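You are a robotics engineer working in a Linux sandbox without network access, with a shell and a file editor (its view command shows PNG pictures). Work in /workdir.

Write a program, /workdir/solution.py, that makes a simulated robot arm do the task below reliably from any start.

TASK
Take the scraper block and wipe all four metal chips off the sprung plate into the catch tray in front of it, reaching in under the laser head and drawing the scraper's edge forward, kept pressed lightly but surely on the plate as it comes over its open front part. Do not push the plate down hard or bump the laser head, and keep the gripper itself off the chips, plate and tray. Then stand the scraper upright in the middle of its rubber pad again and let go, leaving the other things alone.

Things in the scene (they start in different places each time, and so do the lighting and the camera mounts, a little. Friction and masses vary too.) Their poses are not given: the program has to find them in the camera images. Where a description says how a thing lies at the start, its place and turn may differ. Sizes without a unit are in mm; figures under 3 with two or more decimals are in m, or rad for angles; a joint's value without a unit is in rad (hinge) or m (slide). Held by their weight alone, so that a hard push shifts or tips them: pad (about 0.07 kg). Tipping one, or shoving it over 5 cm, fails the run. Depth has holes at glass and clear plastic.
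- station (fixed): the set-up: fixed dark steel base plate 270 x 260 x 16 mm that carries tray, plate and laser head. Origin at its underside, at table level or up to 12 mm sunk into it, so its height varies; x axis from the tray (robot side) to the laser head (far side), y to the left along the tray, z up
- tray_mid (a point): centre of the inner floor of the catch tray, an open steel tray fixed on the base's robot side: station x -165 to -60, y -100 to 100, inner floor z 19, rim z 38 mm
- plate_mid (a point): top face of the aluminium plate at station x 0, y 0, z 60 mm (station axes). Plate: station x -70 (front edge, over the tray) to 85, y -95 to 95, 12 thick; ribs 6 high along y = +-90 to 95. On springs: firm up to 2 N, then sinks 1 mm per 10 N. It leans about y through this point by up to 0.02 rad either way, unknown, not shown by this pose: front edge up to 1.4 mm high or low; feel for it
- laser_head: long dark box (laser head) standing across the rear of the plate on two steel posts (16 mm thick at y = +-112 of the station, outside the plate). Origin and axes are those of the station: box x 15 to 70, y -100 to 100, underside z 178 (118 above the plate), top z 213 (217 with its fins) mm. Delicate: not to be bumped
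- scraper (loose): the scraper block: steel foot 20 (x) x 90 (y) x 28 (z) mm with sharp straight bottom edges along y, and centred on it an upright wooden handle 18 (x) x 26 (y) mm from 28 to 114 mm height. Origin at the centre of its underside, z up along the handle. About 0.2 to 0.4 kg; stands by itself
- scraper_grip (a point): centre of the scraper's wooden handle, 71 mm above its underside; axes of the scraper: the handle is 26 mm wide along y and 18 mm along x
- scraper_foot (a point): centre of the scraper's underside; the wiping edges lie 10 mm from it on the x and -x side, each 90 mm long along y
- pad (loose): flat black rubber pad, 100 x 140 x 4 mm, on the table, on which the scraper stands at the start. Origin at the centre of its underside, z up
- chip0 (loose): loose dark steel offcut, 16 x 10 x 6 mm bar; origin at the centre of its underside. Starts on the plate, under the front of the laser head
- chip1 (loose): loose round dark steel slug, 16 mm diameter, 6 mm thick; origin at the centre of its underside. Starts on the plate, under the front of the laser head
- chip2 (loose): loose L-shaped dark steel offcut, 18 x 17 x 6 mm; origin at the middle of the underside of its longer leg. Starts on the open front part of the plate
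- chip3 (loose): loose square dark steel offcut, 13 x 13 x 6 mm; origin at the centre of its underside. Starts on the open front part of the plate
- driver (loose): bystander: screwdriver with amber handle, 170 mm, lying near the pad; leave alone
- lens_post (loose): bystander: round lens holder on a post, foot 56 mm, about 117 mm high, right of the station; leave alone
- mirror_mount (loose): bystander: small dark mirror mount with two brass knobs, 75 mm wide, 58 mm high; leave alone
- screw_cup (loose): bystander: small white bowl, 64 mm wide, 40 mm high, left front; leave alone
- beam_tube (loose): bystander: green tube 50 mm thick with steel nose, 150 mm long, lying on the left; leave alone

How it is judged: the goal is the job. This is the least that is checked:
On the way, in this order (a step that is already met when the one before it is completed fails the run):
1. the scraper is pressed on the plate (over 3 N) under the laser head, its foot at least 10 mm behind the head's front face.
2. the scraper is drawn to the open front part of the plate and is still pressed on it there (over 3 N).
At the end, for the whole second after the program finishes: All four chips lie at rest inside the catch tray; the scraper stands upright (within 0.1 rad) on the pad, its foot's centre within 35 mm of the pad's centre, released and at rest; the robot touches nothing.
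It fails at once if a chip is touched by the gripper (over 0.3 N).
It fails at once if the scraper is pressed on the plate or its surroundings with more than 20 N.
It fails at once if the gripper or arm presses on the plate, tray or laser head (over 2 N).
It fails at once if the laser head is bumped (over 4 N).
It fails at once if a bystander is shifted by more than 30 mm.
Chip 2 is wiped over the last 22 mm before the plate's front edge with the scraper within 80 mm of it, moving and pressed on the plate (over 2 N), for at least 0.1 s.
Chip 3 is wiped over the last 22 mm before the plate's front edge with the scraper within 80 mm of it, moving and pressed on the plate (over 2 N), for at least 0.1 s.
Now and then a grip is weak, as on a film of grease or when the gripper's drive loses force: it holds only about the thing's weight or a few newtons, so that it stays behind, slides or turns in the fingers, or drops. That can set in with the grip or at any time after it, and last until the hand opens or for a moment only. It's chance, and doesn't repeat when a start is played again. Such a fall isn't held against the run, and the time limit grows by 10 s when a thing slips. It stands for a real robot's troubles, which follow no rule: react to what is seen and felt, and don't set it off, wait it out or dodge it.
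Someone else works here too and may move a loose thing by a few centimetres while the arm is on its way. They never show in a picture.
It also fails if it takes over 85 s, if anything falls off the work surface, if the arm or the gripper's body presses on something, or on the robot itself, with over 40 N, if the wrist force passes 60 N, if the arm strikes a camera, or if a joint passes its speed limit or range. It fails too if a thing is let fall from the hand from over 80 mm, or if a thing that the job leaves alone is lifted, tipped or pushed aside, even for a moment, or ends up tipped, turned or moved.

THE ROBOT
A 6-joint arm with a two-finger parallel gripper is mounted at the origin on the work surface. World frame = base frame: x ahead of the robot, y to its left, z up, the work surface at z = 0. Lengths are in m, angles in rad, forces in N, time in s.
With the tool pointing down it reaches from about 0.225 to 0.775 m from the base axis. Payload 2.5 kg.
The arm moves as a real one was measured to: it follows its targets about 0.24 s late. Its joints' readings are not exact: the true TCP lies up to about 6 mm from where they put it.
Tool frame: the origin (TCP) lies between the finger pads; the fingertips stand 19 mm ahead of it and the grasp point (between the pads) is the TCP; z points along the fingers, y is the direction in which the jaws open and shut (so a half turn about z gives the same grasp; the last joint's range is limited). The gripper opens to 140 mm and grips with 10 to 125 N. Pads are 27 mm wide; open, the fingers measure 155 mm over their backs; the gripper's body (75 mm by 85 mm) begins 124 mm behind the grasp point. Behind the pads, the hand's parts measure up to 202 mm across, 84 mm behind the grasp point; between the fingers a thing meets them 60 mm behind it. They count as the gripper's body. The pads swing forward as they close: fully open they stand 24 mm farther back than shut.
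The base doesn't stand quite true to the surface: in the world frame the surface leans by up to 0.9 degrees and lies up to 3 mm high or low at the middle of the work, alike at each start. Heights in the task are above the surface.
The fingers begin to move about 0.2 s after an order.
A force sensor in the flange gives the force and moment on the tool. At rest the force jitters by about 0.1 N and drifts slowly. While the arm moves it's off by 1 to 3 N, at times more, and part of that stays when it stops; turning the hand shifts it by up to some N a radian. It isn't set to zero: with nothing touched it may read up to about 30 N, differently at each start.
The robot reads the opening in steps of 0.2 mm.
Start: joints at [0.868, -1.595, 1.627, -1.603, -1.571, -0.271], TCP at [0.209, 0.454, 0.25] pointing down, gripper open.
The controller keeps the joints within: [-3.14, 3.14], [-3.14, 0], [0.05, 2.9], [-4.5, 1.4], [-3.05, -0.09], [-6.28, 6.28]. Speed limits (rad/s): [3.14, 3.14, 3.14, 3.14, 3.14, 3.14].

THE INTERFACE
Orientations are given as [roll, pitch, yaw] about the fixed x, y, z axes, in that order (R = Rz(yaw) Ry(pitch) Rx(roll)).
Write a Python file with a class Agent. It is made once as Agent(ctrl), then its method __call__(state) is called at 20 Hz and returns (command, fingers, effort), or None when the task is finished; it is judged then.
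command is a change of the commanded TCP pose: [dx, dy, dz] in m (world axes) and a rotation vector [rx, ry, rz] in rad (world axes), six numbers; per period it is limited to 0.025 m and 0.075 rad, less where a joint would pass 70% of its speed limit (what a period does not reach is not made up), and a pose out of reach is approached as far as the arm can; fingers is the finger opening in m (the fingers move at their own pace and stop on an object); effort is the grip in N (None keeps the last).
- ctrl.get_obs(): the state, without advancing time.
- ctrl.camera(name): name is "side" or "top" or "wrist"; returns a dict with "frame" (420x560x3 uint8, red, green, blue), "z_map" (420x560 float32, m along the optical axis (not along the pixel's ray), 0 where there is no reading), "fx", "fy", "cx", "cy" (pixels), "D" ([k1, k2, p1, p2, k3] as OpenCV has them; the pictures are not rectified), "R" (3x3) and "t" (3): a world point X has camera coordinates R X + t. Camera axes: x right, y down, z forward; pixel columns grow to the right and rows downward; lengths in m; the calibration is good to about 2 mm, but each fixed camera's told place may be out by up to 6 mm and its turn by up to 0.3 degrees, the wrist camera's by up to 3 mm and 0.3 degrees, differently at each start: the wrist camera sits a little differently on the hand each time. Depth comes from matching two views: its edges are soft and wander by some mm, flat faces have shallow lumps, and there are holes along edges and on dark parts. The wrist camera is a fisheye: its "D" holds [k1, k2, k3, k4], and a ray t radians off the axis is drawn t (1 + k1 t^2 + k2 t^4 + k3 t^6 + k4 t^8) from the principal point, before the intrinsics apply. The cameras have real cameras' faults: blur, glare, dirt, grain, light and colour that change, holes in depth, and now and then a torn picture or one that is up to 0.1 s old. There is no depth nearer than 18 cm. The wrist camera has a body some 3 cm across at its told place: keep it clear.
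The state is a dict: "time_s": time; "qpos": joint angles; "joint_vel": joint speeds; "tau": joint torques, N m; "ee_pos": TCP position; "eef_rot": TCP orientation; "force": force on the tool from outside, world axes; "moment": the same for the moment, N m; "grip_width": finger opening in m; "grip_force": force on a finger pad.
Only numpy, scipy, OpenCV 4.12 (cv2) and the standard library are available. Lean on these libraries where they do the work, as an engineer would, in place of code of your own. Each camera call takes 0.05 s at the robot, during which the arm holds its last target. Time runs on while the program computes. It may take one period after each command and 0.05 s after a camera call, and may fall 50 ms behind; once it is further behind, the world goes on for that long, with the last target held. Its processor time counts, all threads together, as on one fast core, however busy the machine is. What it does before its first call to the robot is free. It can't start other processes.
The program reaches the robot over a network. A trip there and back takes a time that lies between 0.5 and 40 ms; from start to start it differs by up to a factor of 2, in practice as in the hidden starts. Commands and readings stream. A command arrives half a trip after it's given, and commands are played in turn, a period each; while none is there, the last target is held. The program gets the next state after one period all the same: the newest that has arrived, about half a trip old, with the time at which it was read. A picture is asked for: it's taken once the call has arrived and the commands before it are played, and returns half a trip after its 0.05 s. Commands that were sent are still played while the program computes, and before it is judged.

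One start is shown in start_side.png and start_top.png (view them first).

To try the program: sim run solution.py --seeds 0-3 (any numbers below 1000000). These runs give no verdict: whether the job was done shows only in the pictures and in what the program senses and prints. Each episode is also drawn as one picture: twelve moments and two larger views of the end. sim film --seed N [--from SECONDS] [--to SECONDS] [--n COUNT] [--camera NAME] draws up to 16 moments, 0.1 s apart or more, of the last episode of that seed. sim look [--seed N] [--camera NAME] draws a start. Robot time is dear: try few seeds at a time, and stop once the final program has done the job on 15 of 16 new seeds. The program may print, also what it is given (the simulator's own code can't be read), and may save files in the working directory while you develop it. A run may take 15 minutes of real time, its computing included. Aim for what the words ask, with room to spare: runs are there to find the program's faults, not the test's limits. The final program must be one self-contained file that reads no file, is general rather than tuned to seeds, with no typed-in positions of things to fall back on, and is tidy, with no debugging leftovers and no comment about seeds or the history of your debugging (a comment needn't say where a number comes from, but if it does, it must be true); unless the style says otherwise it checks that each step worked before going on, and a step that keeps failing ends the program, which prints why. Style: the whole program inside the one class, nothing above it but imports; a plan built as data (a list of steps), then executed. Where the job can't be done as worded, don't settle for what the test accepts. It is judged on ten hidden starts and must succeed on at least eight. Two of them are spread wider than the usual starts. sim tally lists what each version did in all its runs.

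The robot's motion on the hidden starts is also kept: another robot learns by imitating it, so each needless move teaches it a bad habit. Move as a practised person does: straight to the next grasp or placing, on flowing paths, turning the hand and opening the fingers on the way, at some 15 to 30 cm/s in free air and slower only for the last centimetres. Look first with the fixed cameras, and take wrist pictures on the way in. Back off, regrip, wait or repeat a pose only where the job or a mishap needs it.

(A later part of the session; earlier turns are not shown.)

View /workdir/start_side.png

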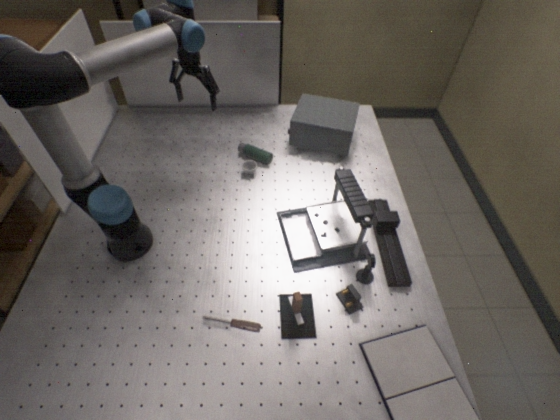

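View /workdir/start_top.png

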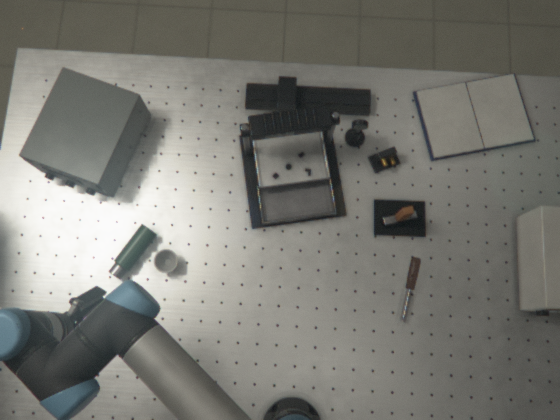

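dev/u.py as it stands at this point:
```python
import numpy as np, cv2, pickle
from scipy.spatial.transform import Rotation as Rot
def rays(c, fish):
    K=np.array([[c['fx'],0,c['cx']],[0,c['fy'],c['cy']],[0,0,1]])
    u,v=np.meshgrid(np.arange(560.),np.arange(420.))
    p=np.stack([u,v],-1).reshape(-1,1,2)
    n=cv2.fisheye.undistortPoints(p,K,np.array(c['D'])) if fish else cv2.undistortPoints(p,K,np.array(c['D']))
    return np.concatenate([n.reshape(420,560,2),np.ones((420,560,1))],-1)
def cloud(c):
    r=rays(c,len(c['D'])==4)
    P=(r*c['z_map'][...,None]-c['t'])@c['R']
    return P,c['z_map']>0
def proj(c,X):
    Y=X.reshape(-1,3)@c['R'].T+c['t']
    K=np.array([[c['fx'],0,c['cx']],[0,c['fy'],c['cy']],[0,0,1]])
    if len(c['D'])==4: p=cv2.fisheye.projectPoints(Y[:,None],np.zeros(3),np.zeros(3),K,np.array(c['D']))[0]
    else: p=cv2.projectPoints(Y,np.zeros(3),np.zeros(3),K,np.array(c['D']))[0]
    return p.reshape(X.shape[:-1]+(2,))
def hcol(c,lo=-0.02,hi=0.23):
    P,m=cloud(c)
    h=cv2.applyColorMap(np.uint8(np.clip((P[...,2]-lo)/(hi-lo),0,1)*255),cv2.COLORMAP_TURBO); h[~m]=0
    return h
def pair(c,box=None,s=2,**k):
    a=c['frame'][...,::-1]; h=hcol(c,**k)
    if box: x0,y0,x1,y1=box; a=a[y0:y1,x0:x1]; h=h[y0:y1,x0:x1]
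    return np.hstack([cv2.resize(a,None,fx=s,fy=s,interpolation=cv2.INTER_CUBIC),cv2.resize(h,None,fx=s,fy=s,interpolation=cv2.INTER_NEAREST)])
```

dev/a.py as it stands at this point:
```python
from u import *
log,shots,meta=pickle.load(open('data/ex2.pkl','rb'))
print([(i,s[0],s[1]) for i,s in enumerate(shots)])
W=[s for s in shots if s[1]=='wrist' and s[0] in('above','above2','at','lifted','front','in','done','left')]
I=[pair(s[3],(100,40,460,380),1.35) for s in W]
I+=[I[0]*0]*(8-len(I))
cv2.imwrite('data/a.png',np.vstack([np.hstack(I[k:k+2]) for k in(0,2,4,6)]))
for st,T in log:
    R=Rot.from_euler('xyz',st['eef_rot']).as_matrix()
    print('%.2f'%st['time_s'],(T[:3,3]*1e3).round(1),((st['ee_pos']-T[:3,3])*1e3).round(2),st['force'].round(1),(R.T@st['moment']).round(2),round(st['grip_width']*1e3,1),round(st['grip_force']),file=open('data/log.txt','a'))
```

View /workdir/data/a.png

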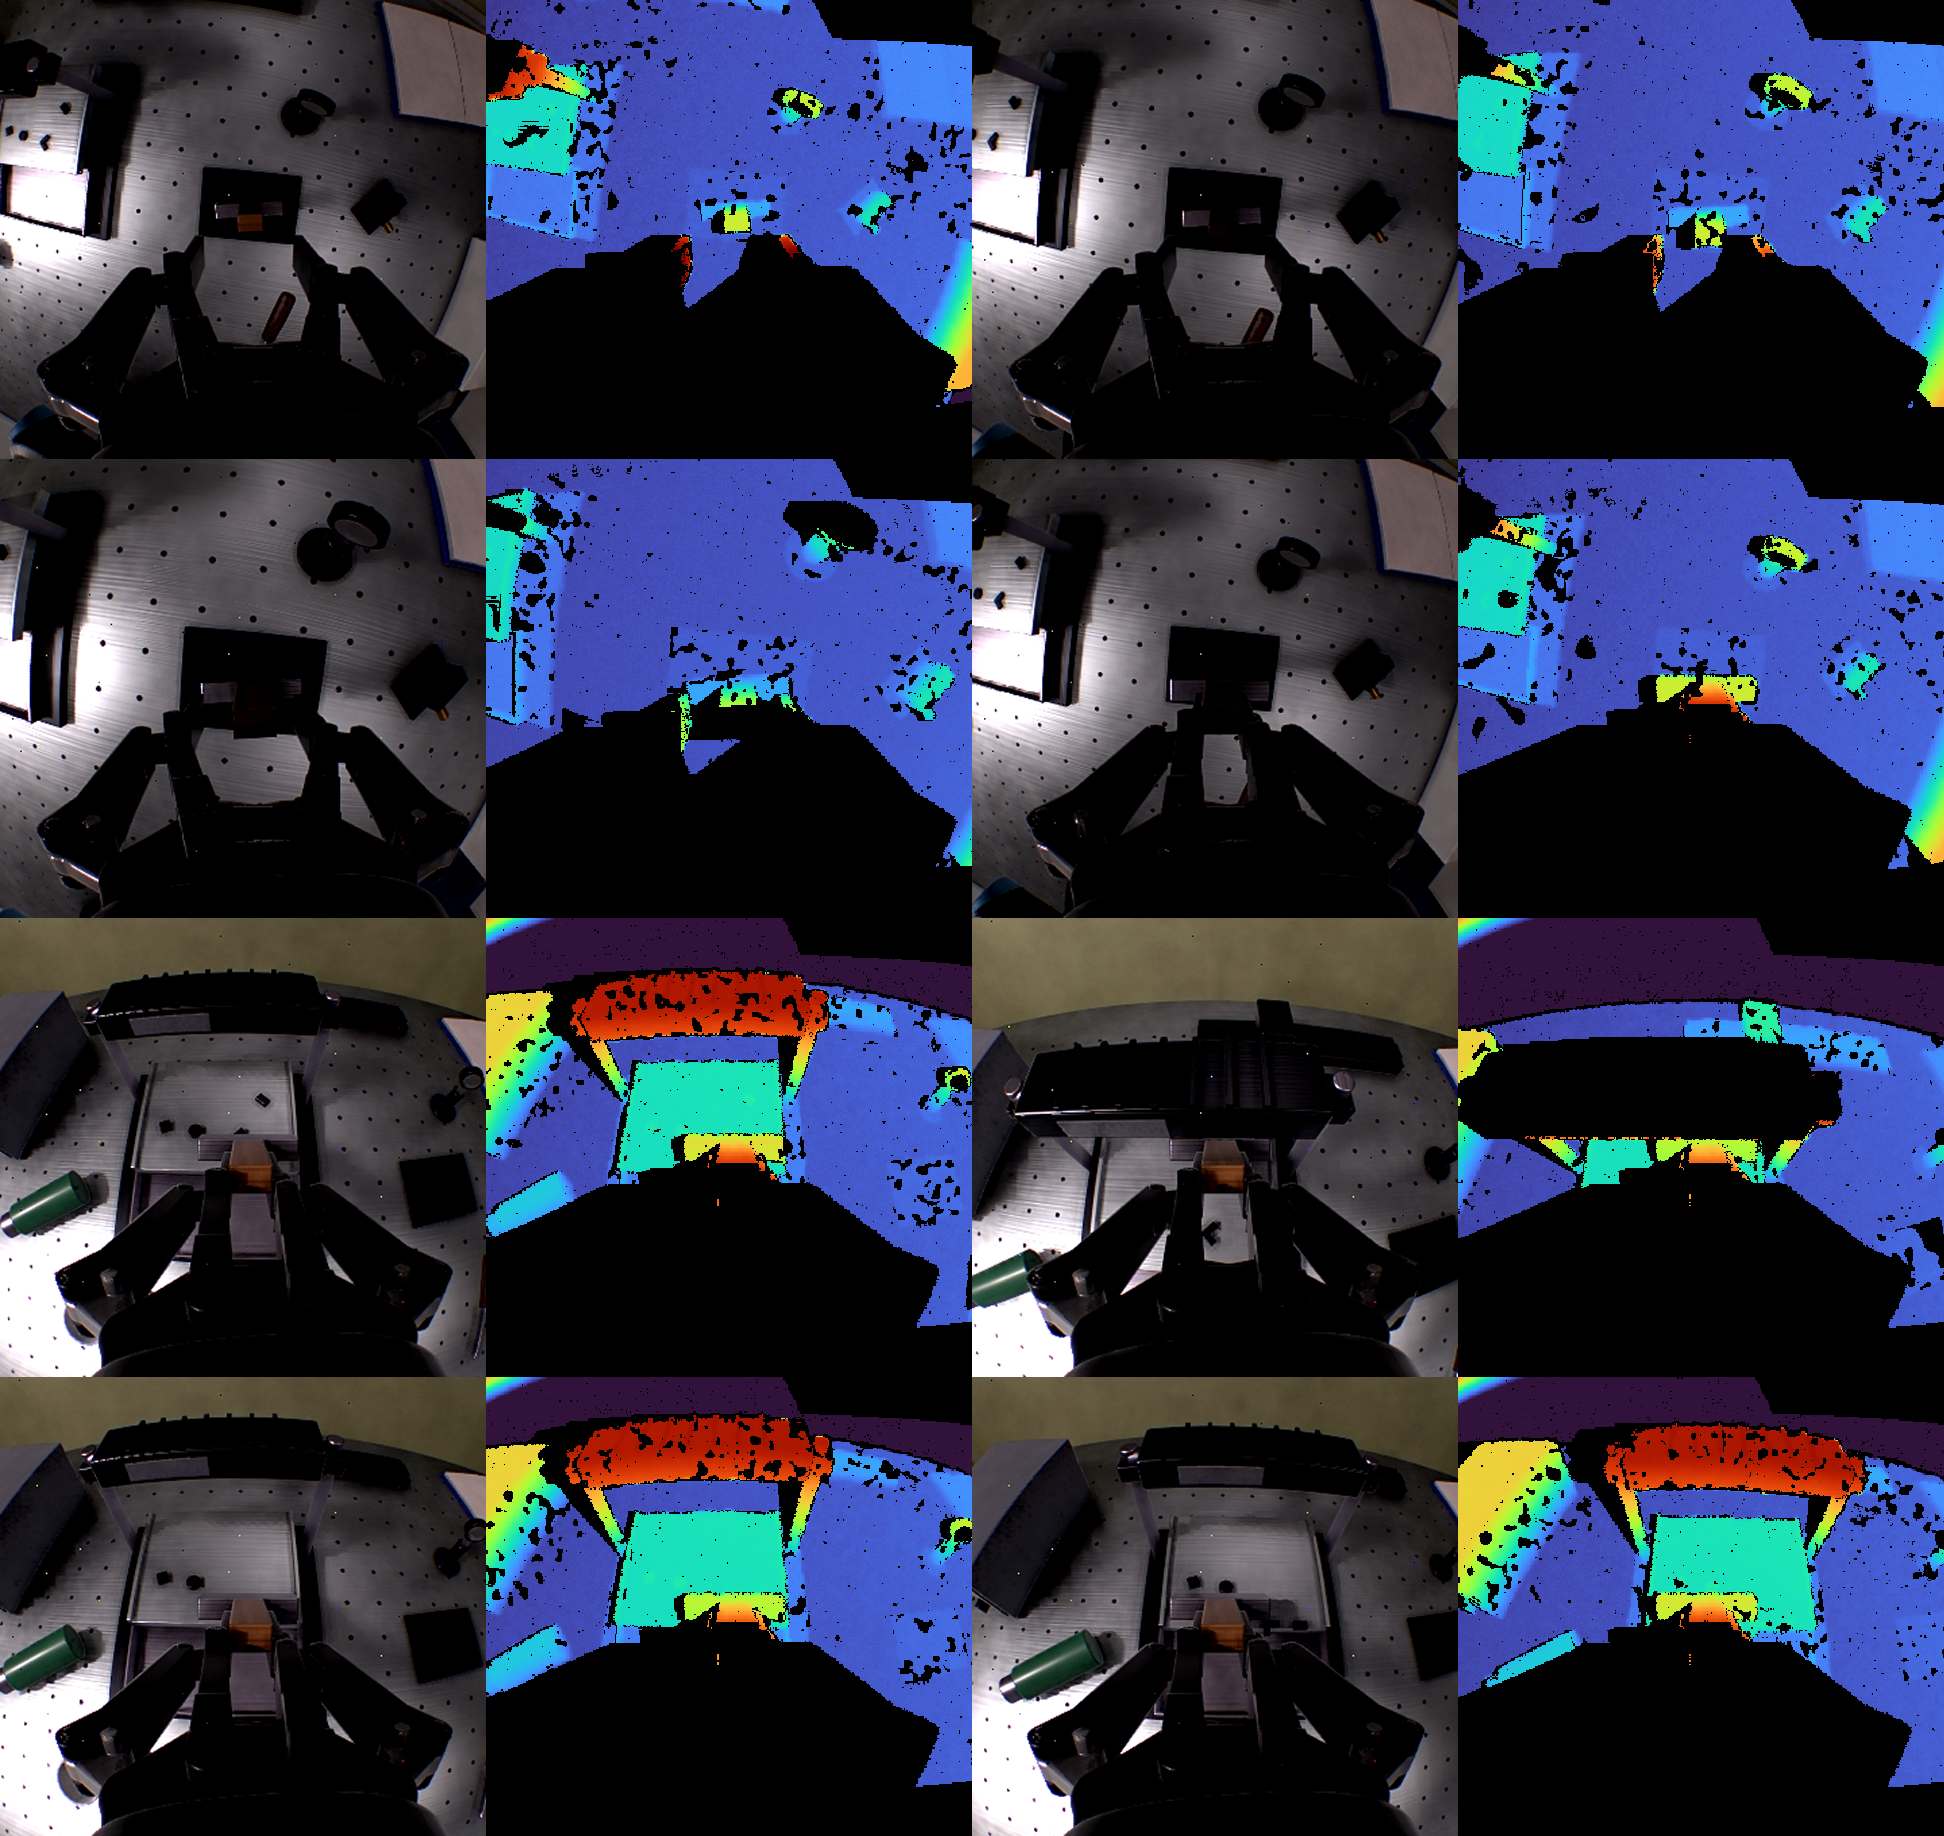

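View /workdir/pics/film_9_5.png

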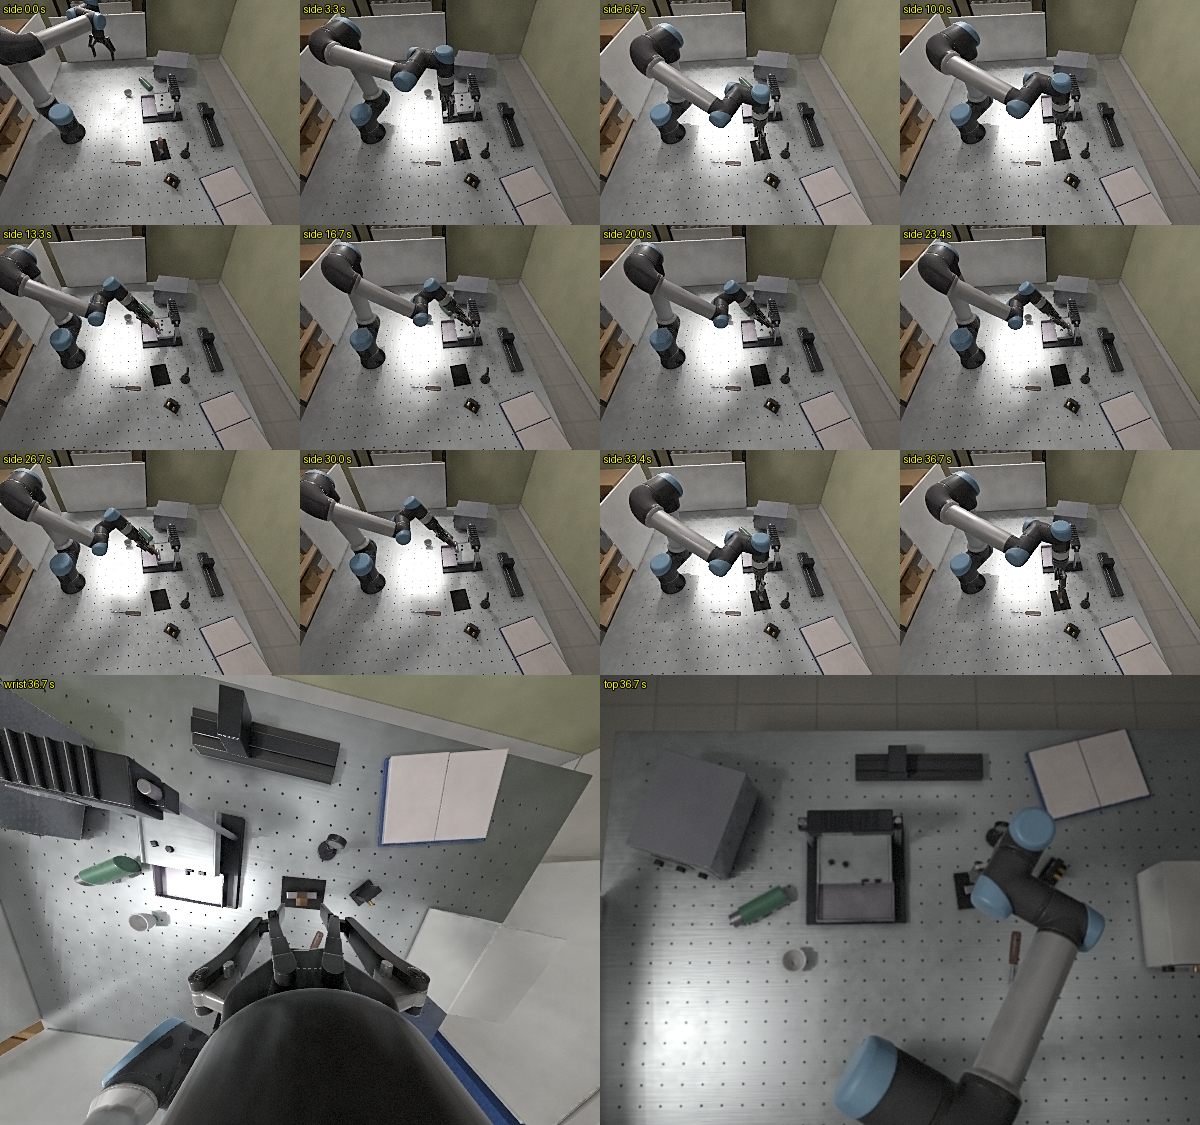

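```bash
cd /workdir; awk '$1>10.15&&$1<10.9 || $1>7.5&&$1<8 || $1>20.7&&$1<21.2|| $1>33.85&&$1<34.6' data/log.txt; cat > dev/a.py <<'E'
from u import *
log,shots,meta=pickle.load(open('data/ex2.pkl','rb'))
I=[]
for i in (9,10,11,13,14,19,23,29):
    tag,n,st,c=shots[i]
    T=Rot.from_euler('xyz',st['eef_rot']).as_matrix()
    print(tag,(T.T@(-c['R'].T@c['t']-st['ee_pos'])*1e3).round(1))
    a=np.uint8(255*(c['frame'][150:290,210:350,::-1]/255)**.45);z=c['z_map'][150:290,210:350]
    zz=np.median(z[z>0]);lo,hi=(.18,.30) if i>11 else (.22,.45)
    h=cv2.applyColorMap(np.uint8(np.clip((z-lo)/(hi-lo),0,1)*255),cv2.COLORMAP_TURBO);h[z==0]=0
    I.append(cv2.resize(np.hstack([a,h]),None,fx=3.3,fy=3.3,interpolation=cv2.INTER_NEAREST))
cv2.imwrite('data/a.png',np.vstack([np.hstack(I[k:k+2]) for k in(0,2,4,6)]))
E
python dev/a.py
```

View /workdir/data/a.png

```text
7.53 [ 531.3 -158.3   77.7] [-0.    0.01  0.05] [ 4.8 -6.8 -1.3] [-0.52  0.22 -0.08] 70.0 0
7.58 [ 531.3 -158.3   77.7] [ 0.   -0.    0.03] [ 4.6 -7.  -1.1] [-0.53  0.22 -0.08] 70.0 0
7.63 [ 531.3 -158.3   77.7] [0.   0.   0.03] [ 4.6 -6.9 -1.2] [-0.52  0.23 -0.08] 62.1 0
7.68 [ 531.3 -158.3   77.7] [-0.   -0.    0.01] [ 4.3 -7.  -1.4] [-0.53  0.22 -0.07] 49.7 0
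7.73 [ 531.3 -158.3   77.7] [-0.    0.01  0.  ] [ 4.6 -6.6 -1.4] [-0.53  0.21 -0.08] 37.3 0
7.78 [ 531.3 -158.3   77.7] [ 0.29 -0.82  0.44] [ 0.3 -7.8  7.7] [ 0.59 -0.51 -0.11] 25.5 42
7.83 [ 531.3 -158.3   77.7] [ 0.26 -0.45  0.52] [ 3.3 -7.   3.5] [-1.12 -0.24 -0.01] 24.6 97
7.88 [ 531.3 -158.3   77.7] [ 0.25 -0.45  0.51] [ 3.9 -7.   3.7] [-1.12 -0.18 -0.02] 24.6 97
7.93 [ 531.3 -158.3   77.7] [ 0.25 -0.45  0.52] [ 3.6 -7.1  3.2] [-1.12 -0.18 -0.02] 24.6 97
7.98 [ 531.3 -158.3   77.7] [ 0.25 -0.45  0.52] [ 3.3 -7.2  3.4] [-1.12 -0.18 -0.02] 24.6 97
10.19 [ 531.9 -157.7  167.7] [-0.07  0.01 -2.93] [ 5.3 -6.5 -4.7] [-0.53  0.24 -0.05] 24.6 97
10.24 [ 531.9 -157.7  167.7] [-0.1   0.04 -2.09] [ 4.8 -6.4 -5.2] [-0.53  0.25 -0.04] 24.6 97
10.29 [ 531.9 -157.7  167.7] [-0.13  0.07 -1.51] [ 5.1 -6.9 -5.4] [-0.57  0.26 -0.04] 24.4 97
10.34 [ 531.9 -157.7  167.7] [-0.15  0.08 -1.13] [ 5.3 -6.7 -4.3] [-0.57  0.25 -0.05] 25.3 46
10.39 [ 531.9 -157.7  167.7] [-0.13  0.06 -0.83] [ 5.5 -6.7 -3.7] [-0.55  0.3  -0.04] 25.5 30
10.44 [ 531.9 -157.3  167.7] [-0.16 -0.25 -0.69] [ 5.1 -6.1 -5. ] [-0.51  0.23 -0.03] 24.4 97
10.67 [ 531.9 -156.3  167.6] [-0.1  -1.28 -0.35] [ 5.1 -6.1 -5.7] [-0.52  0.27 -0.03] 24.4 97
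10.72 [ 531.8 -154.6  167.6] [ 0.02 -2.94 -0.27] [ 5.4 -6.4 -5.1] [-0.53  0.26 -0.03] 24.4 97
10.77 [ 531.6 -152.3  167.5] [ 0.17 -5.15 -0.18] [ 5.2 -6.3 -4.9] [-0.53  0.25 -0.04] 24.4 97
10.82 [ 531.4 -149.4  167.4] [ 0.34 -7.8  -0.09] [ 5.2 -6.2 -4.8] [-0.53  0.25 -0.02] 24.4 97
10.87 [ 531.2 -146.   167.3] [  0.53 -10.7    0.  ] [ 5.2 -6.8 -4.7] [-0.57  0.23 -0.05] 24.4 97
20.73 [622.6 140.  122.2] [-0.36  0.    0.5 ] [-0.2 -8.1 -3.5] [-0.48 -1.91 -0.18] 24.4 98
20.77 [622.6 140.  122. ] [-0.35 -0.    0.51] [ 0.3 -7.6 -3.6] [-0.45 -1.92 -0.17] 24.4 98
20.82 [622.6 140.  121.8] [-0.36 -0.    0.5 ] [-0.4 -7.5 -3.9] [-0.47 -1.94 -0.2 ] 24.4 98
20.88 [622.6 140.  121.6] [-0.36  0.    0.5 ] [-0.1 -7.9 -3.5] [-0.46 -1.91 -0.2 ] 24.4 98
20.93 [622.6 140.  121.4] [-0.32  0.    0.57] [-0.4 -7.6 -2.7] [-0.49 -1.77 -0.2 ] 24.4 98
20.98 [622.6 140.  121.7] [-0.26 -0.01  0.18] [-0.8 -7.5 -1.8] [-0.49 -1.68 -0.21] 24.4 98
21.02 [622.6 140.  121.7] [-0.22 -0.01  0.08] [-0.8 -7.7 -1. ] [-0.5  -1.59 -0.21] 24.4 98
21.07 [622.6 140.  121.7] [-0.17 -0.01 -0.02] [-0.3 -7.9 -1.4] [-0.54 -1.5  -0.23] 24.4 98
21.12 [622.6 140.  121.7] [-0.15 -0.01 -0.09] [-0.3 -7.9 -0.7] [-0.54 -1.47 -0.22] 24.4 98
21.18 [622.6 140.  121.7] [-0.13 -0.01 -0.11] [-0.2 -7.8 -0.2] [-0.55 -1.43 -0.23] 24.4 98
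33.89 [ 531.3 -158.2   79.7] [-0.24  0.15  2.38] [ 4.8 -6.5 -4.5] [-0.48  0.21 -0.05] 24.4 98
33.94 [ 531.3 -158.2   79.7] [-0.25  0.15  1.52] [ 5.2 -6.6 -3.6] [-0.49  0.21 -0.05] 24.4 98
33.99 [ 531.3 -158.2   79.7] [-0.11  0.15  1.16] [ 2.7 -2.9  6.8] [ 0.61 -0.51 -0.  ] 24.4 99
34.04 [ 531.3 -158.2   79.7] [-0.    0.18  1.08] [ 0.8 -1.9 10.9] [ 1.04 -0.95  0.01] 24.4 99
34.09 [ 531.3 -158.2   79.7] [0.06 0.2  1.04] [ 0.1 -0.7 13.4] [ 1.32 -1.19  0.03] 24.4 99
34.14 [ 531.3 -158.2   79.7] [0.1  0.21 1.01] [-0.2 -0.6 14.5] [ 1.48 -1.33  0.04] 24.4 99
34.19 [ 531.3 -158.2   79.7] [0.13 0.22 0.99] [-0.5 -0.1 16.1] [ 1.6  -1.44  0.04] 24.4 99
34.24 [ 531.3 -158.2   79.7] [0.15 0.22 0.98] [-0.8  0.4 16.3] [ 1.68 -1.52  0.04] 24.4 100
34.29 [ 531.3 -158.2   79.7] [0.16 0.23 0.97] [-1.2  0.2 16.7] [ 1.74 -1.56  0.04] 24.4 100
34.34 [ 531.3 -158.2   79.7] [0.17 0.23 0.96] [-1.1  0.4 17.2] [ 1.76 -1.59  0.05] 24.4 100
34.39 [ 531.3 -158.2   79.7] [0.17 0.24 0.96] [-1.1  0.2 17.5] [ 1.79 -1.62  0.03] 24.4 100
34.44 [ 531.3 -158.2   79.7] [0.18 0.24 0.96] [-1.5  0.3 17.3] [ 1.79 -1.63  0.04] 24.4 100
34.49 [ 531.3 -158.2   79.7] [0.08 0.08 0.53] [ 5.8 -6.2 -0.5] [-0.48  0.28 -0.01] 32.3 0
34.54 [ 531.3 -158.2   79.7] [0.02 0.04 0.2 ] [ 5.3 -6.  -0.4] [-0.46  0.26 -0.03] 44.7 0
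34.59 [ 531.3 -158.2   79.7] [-0.    0.01  0.08] [ 5.3 -6.5 -0.5] [-0.47  0.25 -0.03] 57.1 0
transit [  68.7   -1.7 -205. ]
above [  68.4   -3.1 -205.1]
above2 [  68.4   -3.1 -205. ]
closed [  68.4   -3.1 -205.1]
lifted [  68.4   -3.1 -205.1]
carry [  68.    -4.4 -205.2]
front [  68.4   -3.1 -205.1]
done [  68.4   -3.1 -205.1]
```

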